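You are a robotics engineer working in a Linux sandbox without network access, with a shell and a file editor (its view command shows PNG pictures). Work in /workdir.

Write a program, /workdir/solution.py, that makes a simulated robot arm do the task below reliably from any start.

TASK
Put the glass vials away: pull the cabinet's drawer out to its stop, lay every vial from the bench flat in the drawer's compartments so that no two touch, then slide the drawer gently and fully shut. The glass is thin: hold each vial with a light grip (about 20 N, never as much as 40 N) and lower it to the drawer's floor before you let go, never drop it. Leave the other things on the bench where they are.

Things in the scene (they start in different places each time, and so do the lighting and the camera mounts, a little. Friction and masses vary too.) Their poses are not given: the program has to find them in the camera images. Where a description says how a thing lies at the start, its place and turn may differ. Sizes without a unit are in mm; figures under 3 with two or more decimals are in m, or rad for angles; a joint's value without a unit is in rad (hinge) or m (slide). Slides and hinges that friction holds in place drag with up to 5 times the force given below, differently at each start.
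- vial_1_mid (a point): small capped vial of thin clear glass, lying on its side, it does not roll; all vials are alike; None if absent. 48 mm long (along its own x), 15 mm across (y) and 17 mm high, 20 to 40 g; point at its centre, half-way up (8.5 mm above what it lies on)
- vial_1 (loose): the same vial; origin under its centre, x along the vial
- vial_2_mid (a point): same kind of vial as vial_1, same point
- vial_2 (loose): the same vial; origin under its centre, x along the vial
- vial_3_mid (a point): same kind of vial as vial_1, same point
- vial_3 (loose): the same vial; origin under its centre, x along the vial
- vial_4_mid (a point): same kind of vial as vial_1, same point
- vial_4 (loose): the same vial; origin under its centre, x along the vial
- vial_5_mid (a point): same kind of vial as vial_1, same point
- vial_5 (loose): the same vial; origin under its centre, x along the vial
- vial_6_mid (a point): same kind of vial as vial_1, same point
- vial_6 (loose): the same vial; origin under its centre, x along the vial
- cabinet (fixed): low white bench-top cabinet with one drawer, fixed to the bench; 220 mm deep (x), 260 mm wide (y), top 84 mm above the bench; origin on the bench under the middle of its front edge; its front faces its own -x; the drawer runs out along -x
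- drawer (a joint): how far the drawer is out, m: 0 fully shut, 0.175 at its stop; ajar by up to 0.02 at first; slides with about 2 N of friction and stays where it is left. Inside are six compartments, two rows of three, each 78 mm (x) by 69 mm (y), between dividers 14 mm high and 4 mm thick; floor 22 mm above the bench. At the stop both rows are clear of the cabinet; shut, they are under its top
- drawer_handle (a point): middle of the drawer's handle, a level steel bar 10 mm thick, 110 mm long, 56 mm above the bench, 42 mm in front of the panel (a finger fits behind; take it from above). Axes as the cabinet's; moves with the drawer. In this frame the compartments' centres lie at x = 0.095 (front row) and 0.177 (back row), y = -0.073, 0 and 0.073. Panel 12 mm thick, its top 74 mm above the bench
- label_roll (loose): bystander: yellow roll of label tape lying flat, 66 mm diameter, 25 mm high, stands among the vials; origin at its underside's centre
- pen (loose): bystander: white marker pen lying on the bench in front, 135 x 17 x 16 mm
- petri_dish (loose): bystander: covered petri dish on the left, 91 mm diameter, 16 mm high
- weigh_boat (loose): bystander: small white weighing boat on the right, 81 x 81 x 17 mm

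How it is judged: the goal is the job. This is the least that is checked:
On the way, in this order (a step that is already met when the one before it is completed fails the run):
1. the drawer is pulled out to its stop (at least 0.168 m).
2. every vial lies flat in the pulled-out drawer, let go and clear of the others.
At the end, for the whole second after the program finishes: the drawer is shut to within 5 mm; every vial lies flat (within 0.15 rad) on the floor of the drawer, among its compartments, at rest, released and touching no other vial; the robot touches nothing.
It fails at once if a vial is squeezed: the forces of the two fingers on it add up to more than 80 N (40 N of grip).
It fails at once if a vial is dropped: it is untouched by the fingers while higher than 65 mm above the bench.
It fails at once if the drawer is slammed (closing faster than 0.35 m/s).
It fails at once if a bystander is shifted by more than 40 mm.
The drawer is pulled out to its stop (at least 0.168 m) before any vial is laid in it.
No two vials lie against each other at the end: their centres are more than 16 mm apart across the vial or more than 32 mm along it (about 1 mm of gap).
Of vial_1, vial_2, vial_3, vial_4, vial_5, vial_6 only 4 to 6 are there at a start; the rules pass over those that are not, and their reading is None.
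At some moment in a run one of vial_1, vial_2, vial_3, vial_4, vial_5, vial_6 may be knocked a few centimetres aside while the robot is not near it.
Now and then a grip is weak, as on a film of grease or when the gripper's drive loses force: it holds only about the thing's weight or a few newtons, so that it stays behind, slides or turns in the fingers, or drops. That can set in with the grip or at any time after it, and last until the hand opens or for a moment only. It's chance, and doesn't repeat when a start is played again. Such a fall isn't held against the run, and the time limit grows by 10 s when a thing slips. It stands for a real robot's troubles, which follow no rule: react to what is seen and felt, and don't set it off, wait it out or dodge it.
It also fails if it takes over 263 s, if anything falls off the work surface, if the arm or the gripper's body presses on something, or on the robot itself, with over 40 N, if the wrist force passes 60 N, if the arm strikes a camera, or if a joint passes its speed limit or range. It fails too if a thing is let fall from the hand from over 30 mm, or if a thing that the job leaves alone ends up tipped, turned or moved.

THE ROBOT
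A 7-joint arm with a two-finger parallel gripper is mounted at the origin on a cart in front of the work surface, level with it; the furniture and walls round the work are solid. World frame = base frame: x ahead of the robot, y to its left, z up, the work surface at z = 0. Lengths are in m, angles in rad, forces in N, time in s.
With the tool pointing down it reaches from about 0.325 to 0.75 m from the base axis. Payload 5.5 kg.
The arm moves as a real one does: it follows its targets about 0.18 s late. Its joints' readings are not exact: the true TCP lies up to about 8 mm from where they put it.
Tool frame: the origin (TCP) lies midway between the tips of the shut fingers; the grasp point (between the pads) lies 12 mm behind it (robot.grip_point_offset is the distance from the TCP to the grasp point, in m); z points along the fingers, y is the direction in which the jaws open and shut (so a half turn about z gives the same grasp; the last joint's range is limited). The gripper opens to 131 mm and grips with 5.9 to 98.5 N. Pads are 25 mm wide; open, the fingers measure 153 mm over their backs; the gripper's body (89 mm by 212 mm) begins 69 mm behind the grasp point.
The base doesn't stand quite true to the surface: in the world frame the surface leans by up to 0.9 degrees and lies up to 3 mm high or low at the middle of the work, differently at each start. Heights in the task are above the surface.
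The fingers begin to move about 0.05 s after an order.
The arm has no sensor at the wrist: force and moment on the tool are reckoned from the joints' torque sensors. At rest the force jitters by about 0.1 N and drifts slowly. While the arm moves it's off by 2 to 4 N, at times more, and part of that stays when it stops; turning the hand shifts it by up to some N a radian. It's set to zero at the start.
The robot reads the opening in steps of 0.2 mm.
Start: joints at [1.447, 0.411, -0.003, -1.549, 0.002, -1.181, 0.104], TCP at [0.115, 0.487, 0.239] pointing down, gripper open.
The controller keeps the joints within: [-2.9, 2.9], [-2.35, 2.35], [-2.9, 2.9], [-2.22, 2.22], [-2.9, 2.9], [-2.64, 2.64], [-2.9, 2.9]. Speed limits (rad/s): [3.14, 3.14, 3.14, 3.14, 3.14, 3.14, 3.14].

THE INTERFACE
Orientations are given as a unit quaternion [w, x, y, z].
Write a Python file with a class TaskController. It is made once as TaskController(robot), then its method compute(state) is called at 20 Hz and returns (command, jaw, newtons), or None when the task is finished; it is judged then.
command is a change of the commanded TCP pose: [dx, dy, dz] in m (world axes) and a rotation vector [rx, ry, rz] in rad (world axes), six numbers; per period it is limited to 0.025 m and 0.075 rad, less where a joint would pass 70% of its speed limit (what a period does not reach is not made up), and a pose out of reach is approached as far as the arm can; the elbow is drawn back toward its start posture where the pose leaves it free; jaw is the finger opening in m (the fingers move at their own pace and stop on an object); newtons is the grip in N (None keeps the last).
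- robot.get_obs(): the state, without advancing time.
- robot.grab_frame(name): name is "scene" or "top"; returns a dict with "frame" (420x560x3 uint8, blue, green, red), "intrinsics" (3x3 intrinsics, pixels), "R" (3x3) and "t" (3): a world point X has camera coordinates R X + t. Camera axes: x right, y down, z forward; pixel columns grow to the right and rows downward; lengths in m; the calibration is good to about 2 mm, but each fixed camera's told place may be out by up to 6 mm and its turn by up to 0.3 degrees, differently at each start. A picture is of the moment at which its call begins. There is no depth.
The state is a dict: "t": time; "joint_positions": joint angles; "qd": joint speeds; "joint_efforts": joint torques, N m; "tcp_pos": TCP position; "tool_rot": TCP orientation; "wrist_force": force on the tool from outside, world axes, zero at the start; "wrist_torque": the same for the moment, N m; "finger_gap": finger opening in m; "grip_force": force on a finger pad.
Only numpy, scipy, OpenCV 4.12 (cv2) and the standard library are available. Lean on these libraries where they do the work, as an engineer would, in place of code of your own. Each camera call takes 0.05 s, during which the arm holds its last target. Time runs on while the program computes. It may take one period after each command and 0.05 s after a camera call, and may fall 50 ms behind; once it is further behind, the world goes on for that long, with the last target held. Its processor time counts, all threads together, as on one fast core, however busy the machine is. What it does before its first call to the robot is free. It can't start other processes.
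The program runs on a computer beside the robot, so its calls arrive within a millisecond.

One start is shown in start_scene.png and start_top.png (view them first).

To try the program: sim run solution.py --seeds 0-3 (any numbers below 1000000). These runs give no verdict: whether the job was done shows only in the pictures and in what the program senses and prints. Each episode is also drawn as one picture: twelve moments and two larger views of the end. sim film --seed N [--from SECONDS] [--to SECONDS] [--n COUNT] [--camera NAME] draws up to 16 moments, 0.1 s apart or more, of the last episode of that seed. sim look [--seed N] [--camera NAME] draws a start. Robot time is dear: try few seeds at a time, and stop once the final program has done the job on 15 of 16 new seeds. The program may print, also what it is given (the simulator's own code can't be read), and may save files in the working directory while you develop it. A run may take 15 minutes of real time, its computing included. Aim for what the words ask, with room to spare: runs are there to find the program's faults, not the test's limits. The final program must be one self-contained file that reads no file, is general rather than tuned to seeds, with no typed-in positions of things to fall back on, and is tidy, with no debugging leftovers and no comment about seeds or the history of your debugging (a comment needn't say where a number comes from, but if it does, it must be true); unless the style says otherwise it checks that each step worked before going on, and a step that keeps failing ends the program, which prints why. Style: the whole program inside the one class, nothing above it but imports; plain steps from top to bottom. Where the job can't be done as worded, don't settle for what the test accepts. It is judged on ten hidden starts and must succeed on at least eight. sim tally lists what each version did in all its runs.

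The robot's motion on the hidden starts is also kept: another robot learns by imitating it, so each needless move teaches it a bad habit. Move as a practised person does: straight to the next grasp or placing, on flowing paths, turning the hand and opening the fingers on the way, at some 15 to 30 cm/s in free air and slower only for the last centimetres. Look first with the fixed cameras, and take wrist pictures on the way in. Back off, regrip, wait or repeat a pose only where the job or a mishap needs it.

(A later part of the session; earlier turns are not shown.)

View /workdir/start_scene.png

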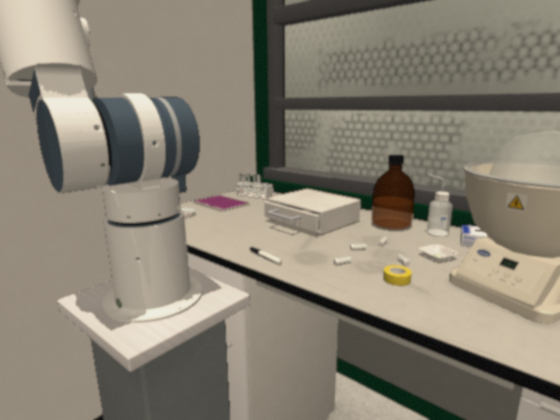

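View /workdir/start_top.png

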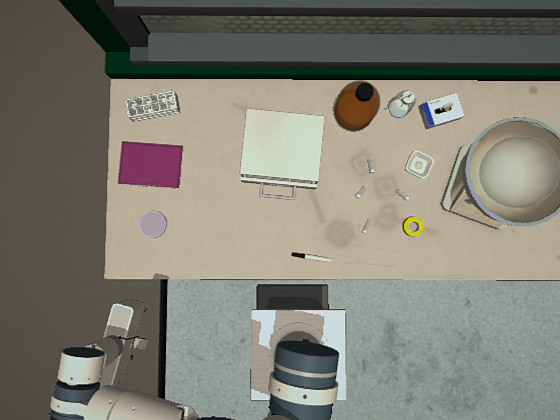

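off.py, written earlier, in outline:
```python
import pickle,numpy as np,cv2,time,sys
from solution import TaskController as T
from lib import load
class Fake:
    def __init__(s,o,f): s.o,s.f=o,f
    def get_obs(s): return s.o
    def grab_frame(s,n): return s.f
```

View /workdir/pics/film_45_0.png

```bash
cd /workdir; cat > an.py <<'E'
import pickle,sys,numpy as np,cv2
from off import *
np.set_printoptions(precision=1,suppress=True,linewidth=200)
def loadrun(s):
    D=pickle.load(open(f'runs/s{s}.pkl','rb')); o,f,_=D['fr'][0]; c=T(Fake(o,f)); c.survey(); return D,c
def trace(D,t0,t1,k=1):
    for l in D['log'][::k]:
        if t0<=l['t']<=t1: print('%.2f'%l['t'],l['where'][-28:].ljust(28),l['tcp_pos']*1e3,(l['sent'][:3]+l['drift']-l['tcp_pos'])*1e3,l['drift']*1e3,l['wrist_force'],'%.1f %.1f'%(l['finger_gap']*1e3,l['grip_force']),'PIC %.2f'%l['cpu'] if l['pic'] else '')
def plot(D,name='z.png'):
    L=D['log']; t=np.array([l['t'] for l in L]); P=np.array([l['tcp_pos'] for l in L]); v=np.r_[0,np.linalg.norm(np.diff(P,axis=0),axis=1)/np.diff(t)]
    W=1900; im=np.full((900,W,3),255,np.uint8)
    for k,(y,m) in enumerate(((P[:,2],.15),(v,.4),(np.array([np.linalg.norm(l['wrist_force']) for l in L]),50),(np.array([l['finger_gap'] for l in L]),.05))):
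        cv2.polylines(im,[np.c_[t/t[-1]*W,220*k+215-np.minimum(y/m,1)*200].astype(np.int32)],False,(0,0,0)); cv2.line(im,(0,220*k+215),(W,220*k+215),(0,0,255))
    for s in range(0,int(t[-1]),5): cv2.putText(im,str(s),(int(s/t[-1]*W),895),0,.5,(255,0,0))
    cv2.imwrite(name,im)
if __name__=='__main__':
    D,c=loadrun(sys.argv[1]); trace(D,float(sys.argv[2]),float(sys.argv[3]),int(sys.argv[4]) if len(sys.argv)>4 else 1); plot(D)
    print([(np.round(p*1e3).tolist(),complex(np.round(o*1e3,1))) for p,o in D['sight']])
E
python3 an.py 0 3.5 16.5
```

View /workdir/z.png

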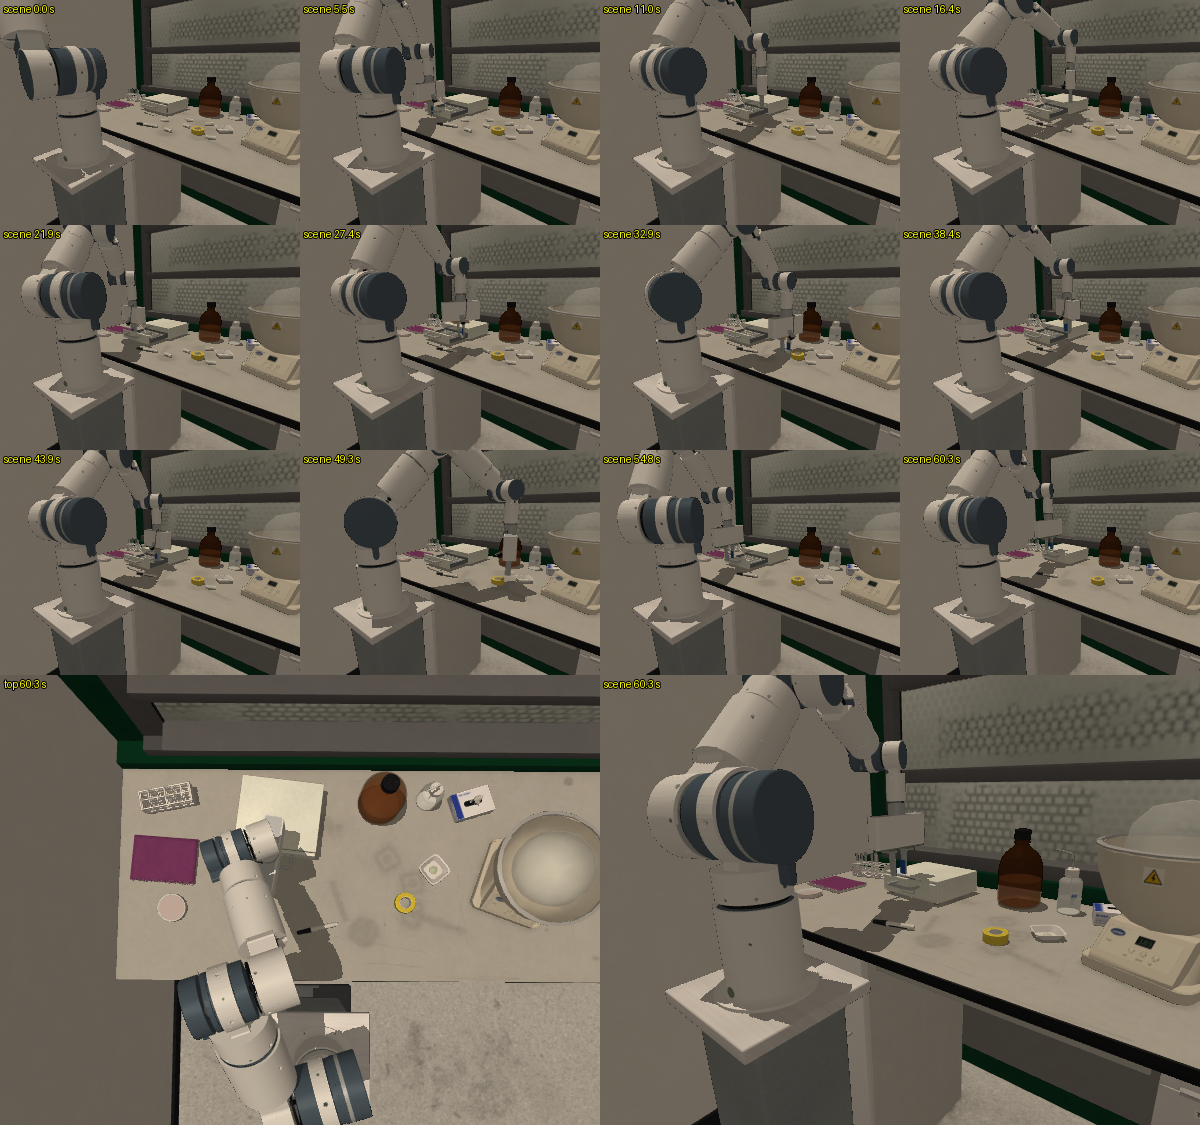

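```text
3.53 pen_drawer/take_handle/until [600.5 159.5  43.8] [-1.6 -0.3 -7.8] [-0.1  0.7  0.6] [-3.3  2.5 -0.1] 36.1 0.0 
3.58 pen_drawer/take_handle/close [600.4 159.4  41.6] [-1.5 -0.3 -5.6] [-0.1  0.7  0.6] [-3.3  1.8 -0.2] 36.1 0.0 
3.63 pen_drawer/take_handle/close [600.5 159.3  40.6] [-1.6 -0.2 -4.6] [-0.1  0.7  0.6] [-3.2  1.  -0.9] 36.1 0.0 
3.68 pen_drawer/take_handle/close [600.7 159.2  40.2] [-1.8 -0.1 -4.2] [-0.1  0.7  0.6] [-3.1  1.5 -0.5] 30.8 0.0 
3.73 pen_drawer/take_handle/close [600.9 159.2  40.1] [-2.  -0.1 -4.1] [-0.1  0.7  0.6] [-2.9  1.5 -0.7] 21.5 0.0 
3.78 pen_drawer/take_handle/close [601.1 159.1  39.8] [-2.3 -0.  -3.8] [-0.1  0.7  0.6] [-3.9 -0.5  0.1] 10.5 9.0 
3.83 pen_drawer/take_handle/close [601.2 159.1  39.8] [-2.3 -0.  -3.8] [-0.1  0.7  0.6] [-2.8  1.6  0.8] 9.8 15.9 
3.88 open_drawer/slide            [601.2 159.1  39.8] [-2.8  0.  -3.8] [-0.1  0.7  0.6] [-3.2  0.8  6.2] 9.8 15.9 
3.93 open_drawer/slide            [601.2 159.1  39.8] [-4.4  0.2 -3.8] [-0.1  0.7  0.6] [-3.6  1.9  8.4] 9.8 16.0 
3.98 open_drawer/slide            [601.2 159.1  39.7] [-6.8  0.5 -3.7] [-0.1  0.7  0.6] [-3.8  1.9 11.3] 9.8 16.0 
4.03 open_drawer/slide            [601.2 159.1  39.7] [-10.    0.9  -3.7] [-0.1  0.7  0.6] [-4.8  2.7 16.7] 9.8 16.0 
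4.08 open_drawer/slide            [601.2 159.1  39.6] [-14.1   1.4  -3.6] [-0.1  0.7  0.6] [-4.2  3.2 24.8] 9.8 16.0 
4.13 open_drawer/slide            [601.2 159.1  39.5] [-18.9   2.   -3.5] [-0.1  0.7  0.6] [-1.1  3.5 28.2] 9.8 16.0 
4.18 open_drawer/slide            [601.2 159.1  39.4] [-24.2   2.6  -3.4] [-0.1  0.7  0.6] [ 3.5  5.7 27.1] 9.8 16.0 
4.23 open_drawer/slide            [599.5 159.4  39.4] [-28.4   3.1  -3.4] [-0.1  0.7  0.6] [ 5.5  4.2 26.1] 9.8 16.0 
4.28 open_drawer/slide            [595.8 159.8  39.4] [-31.1   3.5  -3.4] [-0.1  0.7  0.6] [ 5.2  0.7 27.1] 9.8 16.0 
4.33 open_drawer/slide            [591.4 160.2  39.4] [-33.5   3.8  -3.4] [-0.1  0.7  0.6] [ 4.7  0.6 25.6] 9.8 16.0 
4.38 open_drawer/slide            [586.4 160.8  39.4] [-35.6   4.1  -3.4] [-0.1  0.7  0.6] [ 4.  -0.5 24.6] 9.8 16.0 
4.43 open_drawer/slide            [580.8 161.5  39.4] [-37.3   4.3  -3.4] [-0.1  0.7  0.6] [ 5.3  0.8 24.9] 9.8 16.0 
4.48 open_drawer/slide            [574.7 162.1  39.4] [-38.7   4.6  -3.4] [-0.1  0.7  0.6] [ 5.4 -0.  26.3] 9.8 16.0 
4.53 open_drawer/slide            [568.1 162.9  39.4] [-39.8   4.8  -3.4] [-0.1  0.7  0.6] [ 5.5 -1.7 26.5] 9.8 16.0 
4.58 open_drawer/slide            [561.1 163.7  39.4] [-40.5   4.9  -3.4] [-0.1  0.7  0.6] [ 5.6 -1.7 25.7] 9.8 16.0 
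4.63 open_drawer/slide            [553.9 164.5  39.4] [-40.9   5.   -3.4] [-0.1  0.7  0.6] [ 4.  -1.7 25.3] 9.8 16.0 
4.68 open_drawer/slide            [546.5 165.3  39.4] [-40.9   5.1  -3.4] [-0.1  0.7  0.6] [ 4.2 -2.3 24.7] 9.8 16.0 
4.73 open_drawer/slide            [538.9 166.2  39.4] [-40.6   5.1  -3.4] [-0.1  0.7  0.6] [ 4.8 -2.6 24.8] 9.8 16.0 
4.78 open_drawer/slide            [531.2 167.   39.4] [-39.9   5.1  -3.4] [-0.1  0.7  0.6] [ 4.5 -3.6 23.8] 9.8 16.0 
4.83 open_drawer/slide            [523.6 167.9  39.4] [-38.9   5.1  -3.4] [-0.1  0.7  0.6] [ 5.  -3.7 23.7] 9.8 16.0 
4.88 open_drawer/slide            [516.  168.7  39.4] [-37.6   5.   -3.4] [-0.1  0.7  0.6] [ 4.6 -4.  23.5] 9.8 16.0 
4.93 open_drawer/slide            [508.7 169.5  39.4] [-35.9   4.9  -3.4] [-0.1  0.7  0.6] [ 4.7 -3.3 22.7] 9.8 16.0 
4.98 open_drawer/slide            [501.5 170.3  39.4] [-34.    4.7  -3.4] [-0.1  0.7  0.6] [ 3.7 -5.4 22.7] 9.8 16.0 
5.03 open_drawer/slide            [494.7 171.1  39.4] [-31.6   4.5  -3.4] [-0.1  0.7  0.6] [ 4.1 -5.3 23.9] 9.8 16.0 
5.08 open_drawer/slide            [488.2 171.8  39.4] [-29.    4.2  -3.4] [-0.1  0.7  0.6] [ 4.  -5.7 24.2] 9.8 16.0 
5.13 open_drawer/slide            [482.2 172.5  39.4] [-26.    3.9  -3.4] [-0.1  0.7  0.6] [ 3.4 -6.5 23.9] 9.8 16.0 
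5.18 open_drawer/slide            [476.8 173.1  39.4] [-23.6   3.7  -3.4] [-0.1  0.7  0.6] [ 1.7 -7.4 24.9] 9.8 16.0 
5.23 open_drawer/slide            [472.  173.6  39.4] [-21.    3.4  -3.4] [-0.1  0.7  0.6] [ 2.7 -7.1 25.3] 9.8 16.0 
5.28 open_drawer/slide            [467.8 174.1  39.4] [-18.1   3.1  -3.4] [-0.1  0.7  0.6] [ 2.7 -7.4 24.8] 9.8 16.0 
5.33 open_drawer/slide            [464.3 174.5  39.4] [-15.5   2.8  -3.4] [-0.1  0.7  0.6] [ 2.8 -6.3 23.4] 9.8 16.0 
5.38 open_drawer/slide            [461.2 174.8  39.4] [-13.4   2.6  -3.4] [-0.1  0.7  0.6] [ 2.9 -5.8 25.2] 9.8 16.0 
5.43 open_drawer/slide            [458.7 175.1  39.4] [-11.9   2.5  -3.4] [-0.1  0.7  0.6] [ 2.6 -7.4 24.8] 9.8 16.0 
5.48 open_drawer/slide            [457.  175.3  39.4] [-11.2   2.4  -3.4] [-0.1  0.7  0.6] [ 2.8 -7.  24.9] 9.8 16.0 
5.53 open_drawer/slide            [455.7 175.4  39.4] [-10.9   2.3  -3.4] [-0.1  0.7  0.6] [ 3.1 -7.5 24.8] 9.8 16.0 
5.58 open_drawer/slide            [454.6 175.6  39.4] [-10.8   2.3  -3.4] [-0.1  0.7  0.6] [ 3.  -7.2 25.2] 9.8 16.0 
5.63 open_drawer/slide            [453.6 175.7  39.4] [-10.8   2.3  -3.4] [-0.1  0.7  0.6] [ 2.7 -6.8 25.6] 9.8 16.0 
5.68 open_drawer/slide            [452.6 175.8  39.4] [-10.7   2.4  -3.4] [-0.1  0.7  0.6] [ 3.  -7.5 25.7] 9.8 16.0 
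5.73 open_drawer/slide            [451.6 175.9  39.4] [-10.8   2.4  -3.4] [-0.1  0.7  0.6] [ 3.6 -7.6 26.4] 9.8 16.0 
5.78 open_drawer/slide            [450.6 176.   39.4] [-10.7   2.4  -3.4] [-0.1  0.7  0.6] [ 3.3 -7.1 25.8] 9.8 16.0 
5.83 open_drawer/slide            [449.6 176.1  39.4] [-10.7   2.4  -3.4] [-0.1  0.7  0.6] [ 3.2 -6.4 25.4] 9.8 16.0 
5.88 open_drawer/slide            [448.5 176.2  39.4] [-10.7   2.4  -3.4] [-0.1  0.7  0.6] [ 3.7 -6.8 25.8] 9.8 16.0 
5.93 open_drawer/slide            [447.6 176.3  39.4] [-10.7   2.4  -3.4] [-0.1  0.7  0.6] [ 3.7 -7.  25.5] 9.8 16.0 
5.98 open_drawer/slide            [446.6 176.5  39.4] [-10.7   2.4  -3.4] [-0.1  0.7  0.6] [ 3.4 -7.  26.1] 9.8 16.0 
6.03 open_drawer/slide            [445.5 176.5  39.4] [-10.7   2.4  -3.4] [-0.1  0.7  0.6] [ 3.6 -6.6 25.7] 9.8 16.0 
6.08 open_drawer/slide            [444.5 176.7  39.4] [-10.7   2.4  -3.4] [-0.1  0.7  0.6] [ 3.5 -6.2 25.1] 9.8 16.0 
6.13 open_drawer/slide            [443.6 176.8  39.4] [-10.7   2.5  -3.4] [-0.1  0.7  0.6] [ 3.  -6.9 24.9] 9.8 16.1 
6.18 open_drawer/slide            [443.6 176.8  39.5] [-11.7   2.6  -3.5] [-0.1  0.7  0.6] [ 8.4 -8.  20.2] 9.8 16.0 
6.23 open_drawer/let_go           [443.6 176.8  39.5] [0. 0. 0.] [-0.1  0.7  0.6] [12.2 -9.9 14.2] 9.8 16.0 PIC 0.02
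6.33 open_drawer/let_go           [443.6 176.8  39.6] [-0.1 -0.  -0.1] [-0.1  0.7  0.6] [ 18.9 -11.5   6.3] 9.8 19.9 
6.38 open_drawer/let_go           [441.3 177.4  39.1] [ 2.3 -0.6  0.4] [-0.1  0.7  0.6] [ 6.8 -3.8  4.4] 15.1 2.9 
6.43 open_drawer/let_go           [437.2 178.1  38.1] [ 6.4 -1.2  1.4] [-0.1  0.7  0.6] [-3.7  2.3 -2.1] 24.4 0.0 
6.48 stow_vials/pick/until        [438.7 176.2  39.4] [4.9 0.6 1.7] [-0.4  0.6  0.6] [-2.5  0.9 -1. ] 31.8 0.0 PIC 0.21
6.58 stow_vials/pick/until        [444.3 176.   41.7] [-0.7  0.8  9.7] [-0.3  0.6  0.8] [-1.7  1.5 -1.1] 35.6 0.0 
6.63 stow_vials/pick/until        [444.5 175.9  42.2] [-0.9  0.9 16.8] [-0.3  0.5  0.9] [-2.5  1.1 -0.9] 35.9 0.0 
6.68 stow_vials/pick/until        [444.3 175.3  42.7] [-0.8  1.5 24.5] [-0.2  0.4  1.1] [-1.   1.  -1.2] 35.9 0.0 
6.73 stow_vials/pick/until        [442.2 175.2  44.2] [ 1.7  0.9 31.3] [-0.3  0.3  1.3] [-1.6  1.3 -4.2] 36.1 0.0 
6.78 stow_vials/pick/until        [441.7 175.3  49.5] [ 3.4 -1.3 33.6] [-0.3  0.3  1.3] [-3.9  0.7 -2.8] 36.1 0.0 
6.83 stow_vials/pick/until        [443.  176.1  57.2] [ 3.8 -5.5 32.4] [-0.3  0.3  1.3] [-2.2  0.9 -3.2] 36.1 0.0 
6.88 stow_vials/pick/until        [443.6 177.2  65.3] [  5.5 -11.1  28.8] [-0.3  0.3  1.3] [-1.4  2.4 -1.9] 36.1 0.0 
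6.93 stow_vials/pick/until        [443.9 177.8  73.3] [  8.1 -17.3  22.8] [-0.3  0.3  1.3] [-2.3  3.  -0.7] 36.1 0.0 
6.98 stow_vials/pick/until        [445.2 175.9  81.1] [ 10.2 -22.   15.1] [-0.3  0.3  1.3] [-3.7  2.5 -1.2] 36.1 0.0 
7.03 stow_vials/pick/until        [447.4 172.2  87.8] [ 11.9 -25.7   8.4] [-0.3  0.3  1.3] [-2.2 -0.1 -2.3] 36.1 0.0 
7.08 stow_vials/pick/until        [449.8 168.3  92.7] [ 13.7 -30.    3.5] [-0.3  0.3  1.3] [-2.9  2.  -0.5] 36.6 0.0 
7.13 stow_vials/pick/until        [452.6 163.5  95.6] [ 15.5 -34.1   0.5] [-0.3  0.3  1.3] [-3.3  3.3  0.8] 36.8 0.0 
7.18 stow_vials/pick/until        [455.5 157.4  97. ] [ 17.3 -37.3  -0.8] [-0.3  0.3  1.3] [-2.3  3.1 -0.1] 37.0 0.0 
7.23 stow_vials/pick/until        [458.8 150.2  97.5] [ 19.1 -39.9  -1.3] [-0.3  0.3  1.3] [-1.8  3.2 -1.5] 37.0 0.0 
7.28 stow_vials/pick/until        [462.6 142.3  97.6] [ 20.6 -42.1  -1.5] [-0.3  0.3  1.3] [-1.9  1.7 -0.9] 37.0 0.0 
7.33 stow_vials/pick/until        [466.9 133.6  97.7] [ 21.7 -43.8  -1.5] [-0.3  0.3  1.3] [-4.2  0.4 -1.7] 37.0 0.0 
7.38 stow_vials/pick/until        [471.5 124.4  97.7] [ 22.4 -45.2  -1.6] [-0.3  0.3  1.3] [-3.   0.6 -0.8] 37.0 0.0 
7.43 stow_vials/pick/until        [476.5 114.9  97.7] [ 22.9 -46.1  -1.6] [-0.3  0.3  1.3] [-3.2 -0.6 -1.7] 37.0 0.0 
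7.48 stow_vials/pick/until        [481.6 104.9  97.8] [ 23.2 -46.6  -1.7] [-0.3  0.3  1.3] [-3.   0.7 -1.2] 37.0 0.0 
7.53 stow_vials/pick/until        [487.1  94.7  98.3] [ 23.  -46.7  -2.2] [-0.3  0.3  1.3] [-3.1  2.1 -0.3] 37.0 0.0 
7.58 stow_vials/pick/until        [492.8  84.3  99.1] [ 22.4 -46.3  -2.9] [-0.3  0.3  1.3] [-3.9  1.5 -1.8] 37.0 0.0 
7.63 stow_vials/pick/until        [498.7  73.9 100. ] [ 21.5 -45.4  -3.9] [-0.3  0.3  1.3] [-5.3  1.9 -1.6] 37.0 0.0 
7.68 stow_vials/pick/until        [504.6  63.5 101.2] [ 20.3 -44.1  -5.1] [-0.3  0.3  1.3] [-5.6  0.9 -0.5] 37.0 0.0 
7.73 stow_vials/pick/until        [510.3  53.2 101.8] [ 19.  -42.3  -6.7] [-0.3  0.3  1.3] [-5.4  1.5 -1.7] 37.0 0.0 
7.78 stow_vials/pick/until        [515.4  43.1 101.8] [ 17.9 -39.9  -9.4] [-0.3  0.3  1.3] [-5.7  1.8 -1.7] 37.0 0.0 
7.83 stow_vials/pick/until        [520.3  33.3 101.7] [ 16.6 -37.1 -13.4] [-0.3  0.3  1.3] [-6.4 -0.5  0.5] 37.0 0.0 
7.88 stow_vials/pick/until        [525.1  24.  101.4] [ 14.9 -33.9 -18.3] [-0.3  0.3  1.3] [-7.  -0.9  0.6] 37.0 0.0 
7.93 stow_vials/pick/until        [529.8  15.2 100.3] [ 12.8 -30.1 -23.3] [-0.3  0.3  1.3] [-5.8 -0.8 -1.4] 37.0 0.0 
7.98 stow_vials/pick/until        [534.1   7.1  98.1] [ 10.5 -25.9 -27.8] [-0.3  0.3  1.3] [-6.9 -2.   0.9] 37.0 0.0 
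8.03 stow_vials/pick/until        [537.   -0.4  94.7] [  9.  -21.1 -31.3] [-0.3  0.3  1.3] [-6.3 -1.2  0.8] 37.0 0.0 
8.08 stow_vials/pick/until        [539.3  -7.1  90. ] [  7.5 -15.8 -33.7] [-0.3  0.3  1.3] [-6.8 -0.8  0.4] 37.0 0.0 PIC 0.03
8.18 stow_vials/pick/until        [544.  -16.8  78.2] [  3.5  -6.6 -35. ] [-0.3  0.3  1.3] [-6.6 -3.2 -0.1] 37.0 0.0 
8.23 stow_vials/pick/until        [544.4 -19.7  72.8] [  3.5  -3.8 -35.1] [-0.3  0.3  1.3] [-9.1 -3.9  0.5] 37.0 0.0 
8.28 stow_vials/pick/until        [546.1 -21.2  68.3] [  2.   -2.4 -35.2] [-0.3  0.3  1.3] [-10.1  -3.4   2.6] 37.0 0.0 
8.33 stow_vials/pick/feel_down    [549.5 -20.8  61.8] [ -1.2  -2.9 -33.7] [-0.3  0.3  1.3] [-7.5 -5.2  4.3] 37.0 0.0 
8.38 stow_vials/pick/feel_down    [550.4 -19.1  52.8] [ -2.1  -4.6 -28.1] [-0.3  0.3  1.3] [-8.7 -1.7  0.4] 37.0 0.0 
8.43 stow_vials/pick/feel_down    [550.1 -19.6  44.7] [ -1.8  -4.1 -21.9] [-0.3  0.3  1.3] [-8.7 -2.5 -0.1] 37.0 0.0 
8.48 stow_vials/pick/feel_down    [550.  -21.6  38.4] [ -1.7  -2.2 -17.4] [-0.3  0.3  1.3] [-6.7 -3.6  0.1] 37.0 0.0 
8.53 stow_vials/pick/feel_down    [549.7 -22.8  33.1] [ -1.4  -0.9 -13.8] [-0.3  0.3  1.3] [-6.8 -2.1 -0.7] 37.0 0.0 
8.58 stow_vials/pick/feel_down    [549.6 -23.4  29.3] [ -1.3  -0.3 -11.8] [-0.3  0.3  1.3] [-7.7 -2.3 -0.7] 37.0 0.0 
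8.63 stow_vials/pick/feel_down    [549.8 -23.7  26.6] [ -1.5  -0.  -10.9] [-0.3  0.3  1.3] [-8.  -3.  -0.7] 37.0 0.0 
8.68 stow_vials/pick/feel_down    [549.9 -23.9  24.5] [ -1.6   0.2 -10.4] [-0.3  0.3  1.3] [-8.3 -2.7 -0.3] 37.0 0.0 
8.73 stow_vials/pick/feel_down    [549.9 -24.1  22.7] [-1.6  0.3 -9.9] [-0.3  0.3  1.3] [-7.3 -2.7  0.2] 37.0 0.0 
8.78 stow_vials/pick/feel_down    [549.6 -23.9  20.9] [-1.3  0.2 -9.2] [-0.2  0.3  1.5] [-7.6 -2.8  0.2] 37.0 0.0 
8.83 stow_vials/pick/feel_down    [549.6 -23.6  19.1] [-1.3 -0.1 -8.4] [-0.1  0.3  1.7] [-7.9 -2.4 -0. ] 37.0 0.0 
8.88 stow_vials/pick/feel_down    [549.7 -23.6  17.5] [-1.5 -0.1 -7.6] [-0.   0.3  1.9] [-7.8 -2.1 -0.1] 37.0 0.0 
8.93 stow_vials/pick/feel_down    [549.8 -23.5  16. ] [-1.5 -0.2 -6.8] [0.  0.3 2. ] [-8.1 -2.6  0.1] 37.0 0.0 
8.98 stow_vials/pick/feel_down    [549.7 -23.5  14.5] [-1.5 -0.2 -6. ] [0.1 0.3 2.2] [-8.3 -3.3  0.7] 37.0 0.0 
9.03 stow_vials/pick/feel_down    [549.6 -23.5  13.3] [-1.4 -0.2 -5.3] [0.2 0.3 2.3] [-8.7 -3.8  0.4] 37.0 0.0 
9.08 stow_vials/pick/feel_down    [549.5 -23.5  12.2] [-1.2 -0.2 -4.8] [0.3 0.4 2.4] [-9.4 -3.9  0.3] 37.0 0.0 
9.13 stow_vials/pick/feel_down    [549.5 -23.5  11.2] [-1.2 -0.2 -4.4] [0.3 0.4 2.5] [-9.1 -3.6  0.2] 37.0 0.0 
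9.18 stow_vials/pick/feel_down    [549.4 -23.5  10.4] [-1.1 -0.2 -4.2] [0.4 0.4 2.6] [-8.8 -3.6  0.7] 37.0 0.0 
9.23 stow_vials/pick/feel_down    [549.4 -23.5   9.6] [-1.1 -0.2 -4.1] [0.5 0.4 2.7] [-9.  -3.7  0.7] 37.0 0.0 
9.28 stow_vials/pick/feel_down    [549.4 -23.5   8.9] [-1.1 -0.2 -4. ] [0.5 0.4 2.8] [-8.7 -3.6  1.5] 37.0 0.0 
9.33 stow_vials/pick/feel_down    [549.3 -23.5   8.2] [-1.  -0.2 -3.8] [0.6 0.4 2.9] [-8.4 -3.2  1.2] 37.0 0.0 
9.38 stow_vials/pick/feel_down    [549.2 -23.5   7.5] [-0.9 -0.2 -3.7] [0.6 0.4 2.9] [-7.9 -3.   0.5] 37.0 0.0 
9.43 stow_vials/pick/feel_down    [549.2 -23.6   6.8] [-0.9 -0.2 -3.6] [0.7 0.4 3. ] [-8.7 -3.5  0.5] 37.0 0.0 
9.48 stow_vials/pick/feel_down    [549.1 -23.5   6.1] [-0.8 -0.2 -3.5] [0.7 0.4 3. ] [-7.8 -3.7  0.2] 37.0 0.0 
9.53 stow_vials/pick/feel_down    [549.  -23.5   5.4] [-0.7 -0.2 -3.4] [0.8 0.5 3.1] [-7.6 -3.8  0.1] 37.0 0.0 
9.58 stow_vials/pick/feel_down    [549.  -23.5   4.7] [-0.7 -0.2 -3.3] [0.8 0.5 3.1] [-8.5 -3.7  0.5] 37.0 0.0 
9.63 stow_vials/pick/feel_down    [548.9 -23.6   4. ] [-0.6 -0.2 -3.2] [0.8 0.5 3.2] [-8.4 -3.7  0.3] 37.0 0.0 
9.68 stow_vials/pick/feel_down    [548.8 -23.6   3.4] [-0.6 -0.1 -3.2] [0.9 0.5 3.2] [-8.4 -4.6  0.4] 37.0 0.0 
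9.73 stow_vials/pick/feel_down    [548.8 -23.6   2.7] [-0.5 -0.1 -3.1] [0.9 0.5 3.2] [-8.2 -4.6  0.3] 37.0 0.0 
9.78 stow_vials/pick/close        [548.8 -23.6   2.1] [-0.5 -0.1  0.8] [0.9 0.5 3.2] [-9.2 -4.3 10.5] 37.0 5.8 
9.83 stow_vials/pick/close        [548.8 -23.6   2.1] [-0.5 -0.1  1.3] [0.9 0.5 3.2] [-11.   -3.   15.3] 37.0 7.5 
9.88 stow_vials/pick/close        [550.2 -21.6   2. ] [-1.9 -2.1  1.6] [0.9 0.5 3.2] [-9.2  7.3 16.3] 32.0 8.1 
9.93 stow_vials/pick/close        [551.3 -20.    2. ] [-3.  -3.7  1.6] [0.9 0.5 3.2] [-6.6 -2.9  5.5] 22.5 1.6 
9.98 stow_vials/pick/close        [550.9 -21.5   2.1] [-2.6 -2.3  1.5] [0.9 0.5 3.2] [-7.2 -6.   1.5] 14.8 20.0 
10.03 stow_vials/place/until       [549.7 -23.3   2.1] [-1.4 -0.4  3. ] [1.  0.5 3.2] [-9.6 -4.7 -0.5] 14.8 20.0 
10.08 stow_vials/place/until       [549.1 -23.9   2.4] [-0.8  0.1  6.8] [1.  0.5 3.1] [-9.  -3.2  0.1] 14.8 20.0 
10.13 stow_vials/place/until       [548.7 -23.8   2.6] [-0.3  0.2 13. ] [1.1 0.5 3. ] [-7.9 -3.1  0.4] 14.8 20.0 
10.18 stow_vials/place/until       [548.1 -23.7   2.8] [ 0.4  0.6 20.7] [1.  0.5 3. ] [-7.7 -3.5 -0. ] 14.8 17.3 
10.23 stow_vials/place/until       [546.7 -23.5   3.4] [ 2.   1.2 29.2] [0.9 0.5 2.9] [-7.4 -4.1 -1.2] 14.8 16.2 
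10.28 stow_vials/place/until       [545.2 -23.4   5.9] [ 3.9  2.2 36.2] [0.7 0.5 2.7] [-7.9 -4.5 -2.7] 14.8 16.0 
10.33 stow_vials/place/until       [545.2 -23.4  11.8] [ 4.3  3.6 40. ] [0.7 0.5 2.7] [-8.  -3.5 -1.8] 14.8 16.0 
10.38 stow_vials/place/until       [546.4 -23.1  20. ] [ 3.6  5.  40.9] [0.7 0.5 2.7] [-8.9 -3.1 -1.9] 14.8 16.0 
10.43 stow_vials/place/until       [547.9 -22.6  29.4] [ 2.7  6.5 39.5] [0.7 0.5 2.7] [-7.4 -3.  -2.5] 14.8 16.0 
10.48 stow_vials/place/until       [549.1 -21.7  39.1] [ 2.3  7.8 36.4] [0.7 0.5 2.7] [-7.6 -0.9 -1.7] 14.8 16.0 
10.53 stow_vials/place/until       [549.8 -20.4  48.5] [ 2.3  9.  31.4] [0.7 0.5 2.7] [-8.8 -2.7 -1.9] 14.8 16.0 
10.58 stow_vials/place/until       [550.6 -18.9  57.5] [ 2.4 10.1 24.2] [0.7 0.5 2.7] [-7.6 -2.4 -0.8] 14.8 16.0 
10.63 stow_vials/place/until       [551.5 -17.   65.7] [ 2.4 11.3 16.1] [0.7 0.5 2.7] [-6.8 -3.4 -0.3] 14.8 16.0 
10.68 stow_vials/place/until       [552.5 -14.9  72.6] [ 2.4 12.3  9.2] [0.7 0.5 2.7] [-6.3 -3.  -0.3] 14.8 16.0 
10.73 stow_vials/place/until       [553.6 -12.5  77.6] [ 2.4 13.3  4.2] [0.7 0.5 2.7] [-7.9 -2.5  0.5] 14.8 16.0 
10.78 stow_vials/place/until       [554.5  -9.9  80.5] [ 2.6 14.2  1.2] [0.7 0.5 2.7] [-7.9 -2.2  0.9] 14.8 16.0 
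10.83 stow_vials/place/until       [555.   -6.9  82.1] [ 3.3 15.  -0.3] [0.7 0.5 2.7] [-7.7 -2.1 -0. ] 14.8 16.0 
10.88 stow_vials/place/until       [556.2  -3.7  84.2] [ 3.4 15.8 -2.5] [0.7 0.5 2.7] [-8.5 -1.3  0.2] 14.8 16.0 
10.93 stow_vials/place/until       [558.4  -0.3  86.4] [ 2.4 16.6 -4.7] [0.9 0.5 3.1] [-7.4 -1.6 -1.5] 14.8 16.0 
10.98 stow_vials/place/until       [559.7   3.3  86.9] [ 2.5 17.3 -5.2] [1.1 0.5 3.4] [-6.  -2.  -2.1] 14.8 16.0 
11.03 stow_vials/place/until       [560.5   7.   86.9] [ 3.1 18.  -5.1] [1.1 0.5 3.4] [-6.7 -1.8 -2.2] 14.8 16.0 
11.08 stow_vials/place/until       [561.6  11.   86.7] [ 3.5 18.7 -5. ] [1.1 0.5 3.4] [-7.1 -2.3 -2.4] 14.8 16.0 
11.13 stow_vials/place/until       [562.6  15.1  86.4] [ 3.9 19.3 -4.7] [1.1 0.5 3.4] [-7.4 -2.5 -1.5] 14.8 16.0 
11.18 stow_vials/place/until       [563.7  19.5  86.2] [ 4.3 19.8 -4.4] [1.1 0.5 3.4] [-6.7 -2.  -2.7] 14.8 16.0 
11.23 stow_vials/place/until       [565.1  23.9  86.1] [ 4.5 20.3 -4.3] [1.1 0.5 3.4] [-6.8 -1.6 -2.1] 14.8 16.0 
11.28 stow_vials/place/until       [566.4  28.5  86. ] [ 4.8 20.8 -4.2] [1.1 0.5 3.4] [-7.1 -1.5 -2.3] 14.8 16.0 
11.33 stow_vials/place/until       [567.9  33.3  86. ] [ 4.9 21.3 -4.2] [1.1 0.5 3.4] [-6.8 -1.4 -2.3] 14.8 16.0 
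11.38 stow_vials/place/until       [569.4  38.2  85.9] [ 5.1 21.7 -4.2] [1.1 0.5 3.4] [-6.4  0.1 -0.5] 14.8 16.0 
11.43 stow_vials/place/until       [570.9  43.2  85.9] [ 5.3 22.  -4.2] [1.1 0.5 3.4] [-4.2  0.  -2. ] 14.8 16.0 
11.48 stow_vials/place/until       [572.5  48.3  85.9] [ 5.4 22.4 -4.1] [1.1 0.5 3.4] [-4.7 -0.7 -2.4] 14.8 16.0 
11.53 stow_vials/place/until       [574.1  53.5  85.8] [ 5.5 22.6 -4.1] [1.1 0.5 3.4] [-3.8  0.6  0.2] 14.8 16.0 
11.58 stow_vials/place/until       [575.7  58.8  85.8] [ 5.7 22.9 -4.1] [1.1 0.5 3.4] [-2.7  0.5 -1.3] 14.8 16.0 
11.63 stow_vials/place/until       [577.3  64.2  85.8] [ 5.8 23.1 -4. ] [1.1 0.5 3.4] [-4.  -0.2  0.1] 14.8 16.0 
11.68 stow_vials/place/until       [579.   69.6  85.8] [ 5.9 23.2 -4. ] [1.1 0.5 3.4] [-2.1 -0.3 -0.5] 14.8 16.0 
11.73 stow_vials/place/until       [580.6  75.1  85.7] [ 6.  23.4 -4. ] [1.1 0.5 3.4] [-1.  -0.9 -0.8] 14.8 16.0 
11.78 stow_vials/place/until       [582.3  80.7  85.7] [ 6.  23.4 -3.9] [1.1 0.5 3.4] [-0.3 -0.2 -1.4] 14.8 16.0 
11.83 stow_vials/place/until       [584.   86.3  85.7] [ 6.1 23.4 -3.9] [1.1 0.5 3.4] [-0.7 -0.2 -2.2] 14.8 16.0 
11.88 stow_vials/place/until       [585.7  91.9  85.6] [ 6.1 23.4 -3.9] [1.1 0.5 3.4] [ 0.3 -0.9 -0.9] 14.8 16.0 
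11.93 stow_vials/place/until       [587.5  97.5  85.6] [ 6.2 23.4 -3.8] [1.1 0.5 3.4] [ 1.4  0.6 -0.9] 14.8 16.0 
11.98 stow_vials/place/until       [589.2 103.2  85.6] [ 6.2 23.3 -3.8] [1.1 0.5 3.4] [ 0.1 -1.3 -1.4] 14.8 16.0 
12.03 stow_vials/place/until       [590.9 108.9  85.5] [ 6.2 23.1 -3.8] [1.1 0.5 3.4] [ 0.3 -1.3 -2.3] 14.8 16.0 
12.08 stow_vials/place/until       [592.6 114.5  85.5] [ 6.2 22.9 -3.8] [1.1 0.5 3.4] [ 0.4 -0.4 -0.1] 14.8 16.0 
12.13 stow_vials/place/until       [594.3 120.1  85.5] [ 6.2 22.7 -3.7] [1.1 0.5 3.4] [ 0.7 -0.7 -0.9] 14.8 16.0 
12.18 stow_vials/place/until       [596.  125.7  85.4] [ 6.2 22.5 -3.7] [1.1 0.5 3.4] [ 0.9 -0.6 -2.8] 14.8 16.0 
12.23 stow_vials/place/until       [597.7 131.3  85.4] [ 6.1 22.1 -3.6] [1.1 0.5 3.4] [ 1.1 -0.7 -0.4] 14.8 16.0 
12.28 stow_vials/place/until       [599.4 136.8  85.4] [ 6.1 21.8 -3.6] [1.1 0.5 3.4] [ 0.1 -0.7 -0.6] 14.8 16.0 
12.33 stow_vials/place/until       [601.1 142.3  85.3] [ 6.  21.4 -3.6] [1.1 0.5 3.4] [ 1.2 -0.2  0.7] 14.8 16.0 
12.38 stow_vials/place/until       [602.7 147.6  85.3] [ 5.9 21.  -3.5] [1.1 0.5 3.4] [ 0.5 -2.3  0.6] 14.8 16.0 
12.43 stow_vials/place/until       [604.3 152.9  85.3] [ 5.8 20.6 -3.5] [1.1 0.5 3.4] [ 3.  -1.6 -1.8] 14.8 16.0 
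12.48 stow_vials/place/until       [605.9 158.2  85.2] [ 5.7 20.  -3.5] [1.1 0.5 3.4] [ 5.4 -2.3 -0.2] 14.8 16.0 
12.53 stow_vials/place/until       [607.5 163.3  85.2] [ 5.6 19.5 -3.4] [1.1 0.5 3.4] [ 4.3 -1.7 -1.3] 14.8 16.0 
12.58 stow_vials/place/until       [609.  168.3  85.2] [ 5.5 18.9 -3.4] [1.1 0.5 3.4] [ 5.  -1.9 -0.8] 14.8 16.0 
12.63 stow_vials/place/until       [610.5 173.2  85.1] [ 5.3 18.3 -3.4] [1.1 0.5 3.4] [ 2.9 -2.8 -0.9] 14.8 16.0 
12.68 stow_vials/place/until       [611.9 178.   85.1] [ 5.1 17.6 -3.4] [1.1 0.5 3.4] [ 3.5 -3.9 -1.3] 14.8 16.0 
12.73 stow_vials/place/until       [613.3 182.6  85.1] [ 5.  16.9 -3.3] [1.1 0.5 3.4] [ 3.5 -3.2 -0.7] 14.8 16.0 
12.78 stow_vials/place/until       [614.7 187.1  85. ] [ 4.7 16.2 -3.3] [1.1 0.5 3.4] [ 5.7 -2.5 -0.6] 14.8 16.0 
12.83 stow_vials/place/until       [616.  191.4  85. ] [ 4.6 15.4 -3.2] [1.1 0.5 3.4] [ 5.8 -4.5 -0.3] 14.8 16.0 
12.88 stow_vials/place/until       [617.3 195.5  85. ] [ 4.3 14.5 -3.2] [1.1 0.5 3.4] [ 4.5 -4.6 -0.2] 14.8 16.0 
12.93 stow_vials/place/until       [618.5 199.3  85. ] [ 4.1 13.8 -3.2] [1.1 0.5 3.4] [ 4.3 -5.8 -0.3] 14.8 16.0 
12.98 stow_vials/place/until       [619.7 202.8  85.1] [ 3.8 13.2 -3.4] [1.1 0.5 3.4] [ 5.1 -6.3 -0.7] 14.8 16.0 
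13.03 stow_vials/place/until       [620.9 206.   85.3] [ 3.4 12.7 -3.5] [1.1 0.5 3.4] [ 5.2 -6.1 -0.7] 14.8 16.0 
13.08 stow_vials/place/until       [622.  208.9  85.4] [ 3.1 12.2 -3.7] [1.1 0.5 3.4] [ 5.8 -5.1  0.7] 14.8 16.0 
13.13 stow_vials/place/until       [623.1 211.5  85.7] [ 2.6 11.8 -4. ] [1.1 0.5 3.4] [ 4.4 -6.1 -0.3] 14.8 16.0 
13.18 stow_vials/place/until       [624.2 213.8  85.9] [ 2.2 11.3 -4.1] [1.1 0.5 3.4] [ 4.3 -6.  -0. ] 14.8 16.0 
13.23 stow_vials/place/until       [625.1 216.4  86. ] [ 1.7 10.4 -4.2] [1.1 0.4 3.7] [ 4.7 -7.1 -0.7] 14.8 16.0 
13.28 stow_vials/place/until       [625.8 219.1  85.8] [ 1.5  9.  -4.1] [1.2 0.3 4. ] [ 3.8 -8.8 -1.5] 14.8 16.0 
13.33 stow_vials/place/until       [626.4 221.5  85.7] [ 1.2  7.6 -5.4] [1.2 0.2 4.2] [ 1.8 -7.7 -0.7] 14.8 16.0 
13.38 stow_vials/place/until       [627.  223.5  85.6] [ 0.8  6.3 -8. ] [1.3 0.1 4.4] [ 2.9 -7.4 -0.9] 14.8 16.0 
13.43 stow_vials/place/until       [627.6 225.2  85.5] [  0.3   5.  -11.6] [1.3 0.  4.6] [ 1.7 -6.4 -0.4] 14.8 16.0 PIC 0.02
13.53 stow_vials/place/until       [627.8 228.   83.7] [  0.1   2.3 -19.1] [ 1.3 -0.   4.8] [ 2.5 -5.6  0.1] 14.8 16.0 
13.58 stow_vials/place/until       [627.1 229.1  82. ] [  0.9   1.1 -22. ] [ 1.3 -0.   5.1] [ 2.9 -7.1  0.1] 14.8 16.0 
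13.63 stow_vials/place/until       [628.  230.7  79.9] [ -0.1  -0.5 -24.1] [1.3 0.  5.3] [ 2.8 -9.  -0.3] 14.8 16.0 
13.68 stow_vials/place/feel_down   [630.4 233.1  76.4] [ -2.5  -2.8 -25.7] [1.5 0.2 5.4] [ 4.8 -7.   1.3] 14.8 16.0 
13.73 stow_vials/place/feel_down   [630.2 234.4  70.3] [ -2.3  -4.1 -23.3] [1.6 0.5 5.6] [ 6.7 -6.2  0.1] 14.8 16.0 
13.78 stow_vials/place/feel_down   [628.4 234.   62.9] [ -0.5  -3.8 -18.1] [1.6 0.5 5.6] [ 5.5 -5.3 -0.9] 14.8 16.0 
13.83 stow_vials/place/feel_down   [627.3 232.9  56.4] [  0.6  -2.7 -13.3] [1.6 0.5 5.6] [ 4.2 -6.5 -0.8] 14.8 16.0 
13.88 stow_vials/place/feel_down   [627.1 231.8  51.1] [ 0.8 -1.5 -9.8] [1.6 0.5 5.6] [ 4.4 -4.3  0.4] 14.8 16.0 
13.93 stow_vials/place/feel_down   [627.  230.9  47. ] [ 0.9 -0.6 -7.5] [1.6 0.5 5.6] [ 3.1 -5.9 -0.2] 14.8 16.0 
13.98 stow_vials/place/feel_down   [627.2 230.4  44.2] [ 0.8 -0.1 -6.4] [1.6 0.5 5.6] [ 2.6 -5.2  0.6] 14.8 16.0 
14.03 stow_vials/place/feel_down   [627.5 230.3  42.2] [ 0.4 -0.  -6. ] [1.6 0.5 5.6] [ 3.3 -4.6  0.2] 14.8 16.0 
14.08 stow_vials/place/feel_down   [627.9 230.3  40.6] [ 0.1 -0.  -5.6] [1.6 0.5 5.6] [ 3.2 -5.   0.6] 14.8 16.0 
14.13 stow_vials/place/feel_down   [628.  230.4  38.9] [-0.1 -0.1 -5. ] [1.6 0.5 5.5] [ 3.3 -5.   0.3] 14.8 16.0 
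14.18 stow_vials/place/feel_down   [627.9 230.4  37.1] [-0.  -0.1 -4.2] [1.6 0.5 5.5] [ 3.7 -5.7  0.9] 14.8 16.0 
14.23 stow_vials/place/feel_down   [627.8 230.3  35.5] [ 0.1 -0.1 -3.3] [1.6 0.5 5.4] [ 2.8 -5.5  0.9] 14.8 16.0 
14.28 stow_vials/place/feel_down   [627.7 230.3  33.9] [ 0.3 -0.  -2.5] [1.6 0.5 5.3] [ 3.1 -5.6  0.4] 14.8 16.0 
14.33 stow_vials/place/feel_down   [627.6 230.3  32.7] [ 0.3 -0.  -1.8] [1.6 0.5 5.2] [ 3.3 -6.   0.3] 14.8 16.0 
14.38 stow_vials/place/feel_down   [627.5 230.2  31.4] [ 0.4  0.1 -1.2] [1.6 0.5 5.1] [ 3.4 -6.2  0.5] 14.8 16.0 
14.43 stow_vials/place/feel_down   [627.3 230.1  30.2] [ 0.6  0.2 -0.5] [1.5 0.5 5. ] [ 3.9 -7.   0.1] 14.8 16.0 
14.48 stow_vials/place/feel_down   [627.1 229.9  29. ] [0.8 0.3 0.1] [1.5 0.5 4.9] [ 4.  -6.8  0.5] 14.8 16.0 
14.53 stow_vials/place/feel_down   [626.9 229.8  27.9] [1.  0.4 0.6] [1.4 0.5 4.7] [ 4.  -6.9  0.9] 14.8 16.0 
14.58 stow_vials/place/feel_down   [626.7 229.7  26.8] [1.2 0.5 1.1] [1.3 0.4 4.5] [ 3.8 -6.8 -0.2] 14.8 16.0 
14.63 stow_vials/place/let_go      [626.5 229.6  25.8] [1.5 0.6 0.5] [1.3 0.4 4.5] [ 2.7 -6.5 12.2] 14.8 22.0 
14.68 stow_vials/place/let_go      [627.2 229.7  25.8] [0.7 0.6 0.5] [1.3 0.4 4.5] [ 3.  -5.9  7.4] 14.8 17.7 
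14.73 stow_vials/place/let_go      [627.  227.4  25.9] [1.  2.8 0.4] [1.3 0.4 4.5] [  0.4 -15.9  13.8] 20.1 7.3 
14.78 stow_vials/pick/until        [627.2 225.1  25.9] [0.8 5.2 1.9] [1.3 0.1 4.3] [ -1.6 -13.6  19. ] 24.4 10.0 PIC 0.26
14.93 stow_vials/pick/until        [628.1 223.9  25.9] [-0.1  6.4 12.4] [ 1.3 -0.3  4.3] [ -0.8 -16.3  22.8] 26.8 11.8 
14.98 stow_vials/pick/until        [628.1 223.9  25.9] [-0.2  6.4 20.3] [ 1.3 -0.7  4.2] [ -0.8 -16.6  22.1] 26.8 11.5 
15.03 stow_vials/pick/until        [628.1 223.9  26. ] [-0.2  6.4 29.3] [ 1.3 -1.1  4.2] [  0.8 -17.9  13.5] 26.8 7.2 
15.08 stow_vials/pick/until        [627.9 226.8  26.7] [ 0.   2.7 38.3] [ 1.3 -1.3  4.1] [ 5.  -5.6 -2.6] 27.0 0.0 
15.13 stow_vials/pick/until        [625.3 229.6  30.5] [ 2.8 -2.4 44.1] [ 1.3 -1.3  4.1] [ 1.6 -6.8 -3. ] 27.0 0.0 
15.18 stow_vials/pick/until        [623.8 231.   37.9] [ 4.4 -7.5 46. ] [ 1.3 -1.3  4.1] [ 4.  -6.1 -1.8] 27.0 0.0 
15.23 stow_vials/pick/until        [623.7 230.8  47.3] [  4.6 -12.3  44.8] [ 1.3 -1.3  4.1] [ 4.4 -7.1 -1.8] 27.0 0.0 
15.28 stow_vials/pick              [625.3 230.2  58.3] [  3.3 -18.   40.5] [ 1.3 -1.3  4.1] [ 5.1 -7.1 -1.7] 27.0 0.0 
15.33 stow_vials/pick              [626.9 228.8  69.4] [  1.9 -24.   34. ] [ 1.3 -1.3  4.1] [ 4.9 -5.6 -0.7] 27.0 0.0 
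15.38 stow_vials/pick              [627.6 225.8  79.2] [  1.5 -29.6  26.3] [ 1.3 -1.3  4.1] [ 3.1 -7.2 -1.9] 31.8 0.0 
15.43 stow_vials/pick              [628.2 221.3  87.8] [  1.3 -34.7  17.8] [ 1.3 -1.3  4.1] [ 4.3 -7.  -1.9] 35.1 0.0 
15.48 stow_vials/pick              [629.4 216.1  95.1] [  0.5 -39.9  10.5] [ 1.3 -1.3  4.1] [ 1.9 -6.4 -0.4] 36.3 0.0 
15.53 stow_vials/pick              [631.6 210.6 101. ] [ -1.4 -45.7   4.5] [ 1.3 -1.3  4.1] [ 4.3 -6.7 -1. ] 36.8 0.0 
15.58 stow_vials/pick              [632.7 203.5 104.5] [ -2.1 -50.6   1.1] [ 1.3 -1.3  4.1] [ 7.  -6.  -0.1] 36.8 0.0 
15.63 stow_vials/pick              [631.4 193.9 105.2] [ -0.3 -53.6   0.4] [ 1.3 -1.3  4.1] [ 7.1 -5.1 -0.8] 37.0 0.0 
15.68 stow_vials/pick              [629.7 182.2 104.8] [  1.8 -55.2   0.8] [ 1.3 -1.3  4.1] [ 5.8 -5.3 -0.9] 37.0 0.0 
15.73 stow_vials/pick              [629.8 170.5 104.7] [  2.2 -57.3   0.8] [ 1.3 -1.3  4.1] [ 6.3 -7.  -0.7] 37.0 0.0 
15.78 stow_vials/pick              [630.4 158.9 104.9] [  2.1 -59.8   0.6] [ 1.3 -1.3  4.1] [ 4.  -6.3 -2. ] 37.0 0.0 
15.83 stow_vials/pick              [630.9 146.8 105.1] [  2.1 -62.2   0.5] [ 1.3 -1.3  4.1] [ 1.9 -7.9 -0.5] 37.0 0.0 
15.88 stow_vials/pick              [631.3 133.8 105.1] [  2.1 -64.    0.4] [ 1.3 -1.3  4.1] [ 3.1 -6.1 -0.4] 37.0 0.0 
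15.93 stow_vials/pick              [631.8 120.3 105.2] [  2.2 -65.4   0.4] [ 1.3 -1.3  4.1] [ 4.1 -5.1 -1.5] 37.0 0.0 
15.98 stow_vials/pick              [632.4 106.3 105.3] [  2.1 -66.4   0.3] [ 1.3 -1.3  4.1] [ 3.7 -6.4 -1.3] 37.0 0.0 
16.03 stow_vials/pick              [632.9  92.  105.3] [  2.1 -67.    0.2] [ 1.3 -1.3  4.1] [ 5.  -8.6 -0.6] 37.0 0.0 
16.08 stow_vials/pick              [633.4  77.4 105.4] [  2.1 -67.3   0.2] [ 1.3 -1.3  4.1] [ 4.  -7.5 -0.9] 37.0 0.0 
16.13 stow_vials/pick/until        [634.   62.6 105.4] [  2.1 -67.2   0.2] [ 1.3 -1.3  4.1] [ 2.1 -8.8 -0.7] 37.0 0.0 PIC 0.04
16.23 stow_vials/pick/until        [635.2  32.8 106.3] [  1.5 -57.6  -0.8] [ 1.3 -1.3  4.1] [ 2.8 -9.6  1.7] 37.0 0.0 
16.28 stow_vials/pick/until        [635.3  19.4 107.1] [  2.1 -64.4  -1.5] [ 1.3 -1.3  4.1] [  1.2 -11.7  -0.5] 37.0 0.0 
16.33 stow_vials/pick/until        [635.3  10.4 107.3] [  2.6 -70.5  -1.7] [ 1.3 -1.3  4.1] [ 0.3 -9.4  0.9] 37.0 0.0 
16.38 stow_vials/pick/until        [635.6   0.8 107.5] [  2.8 -73.4  -1.9] [ 1.3 -1.3  4.1] [ 0.3 -6.9 -2. ] 37.0 0.0 
16.43 stow_vials/pick/until        [637.5 -14.5 108.3] [  1.3 -70.   -2.7] [ 1.3 -1.3  4.1] [ 3.5 -8.4 -0.4] 37.0 0.0 
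16.48 stow_vials/pick/until        [638.2 -33.7 108.8] [  1.  -62.   -3.7] [ 1.3 -1.3  4.1] [  2.9 -10.4  -1.1] 37.0 0.0 
[([114.0, 486.0], (5.3+0.8j)), ([253.0, 393.0], (5.7-2.2j)), ([435.0, 267.0], (5.4-4j)), ([444.0, 177.0], (4.4-5.5j)), ([539.0, -7.0], (3.7-6.7j)), ([539.0, -7.0], (-0.2-3.6j)), ([638.0, -129.0], (3.1-4.4j)), ([550.0, 219.0], (3.4-3.7j)), ([442.0, -111.0], (-1.2-7j)), ([548.0, -158.0], (0.6-8.9j)), ([541.0, 146.0], (1.9-4j)), ([641.0, -251.0], (-0.4-6.4j)), ([615.0, 65.0], (1-6.2j)), ([480.0, -336.0], (-3.1-4.9j)), ([528.0, 76.0], (0.2-5.1j))]
```

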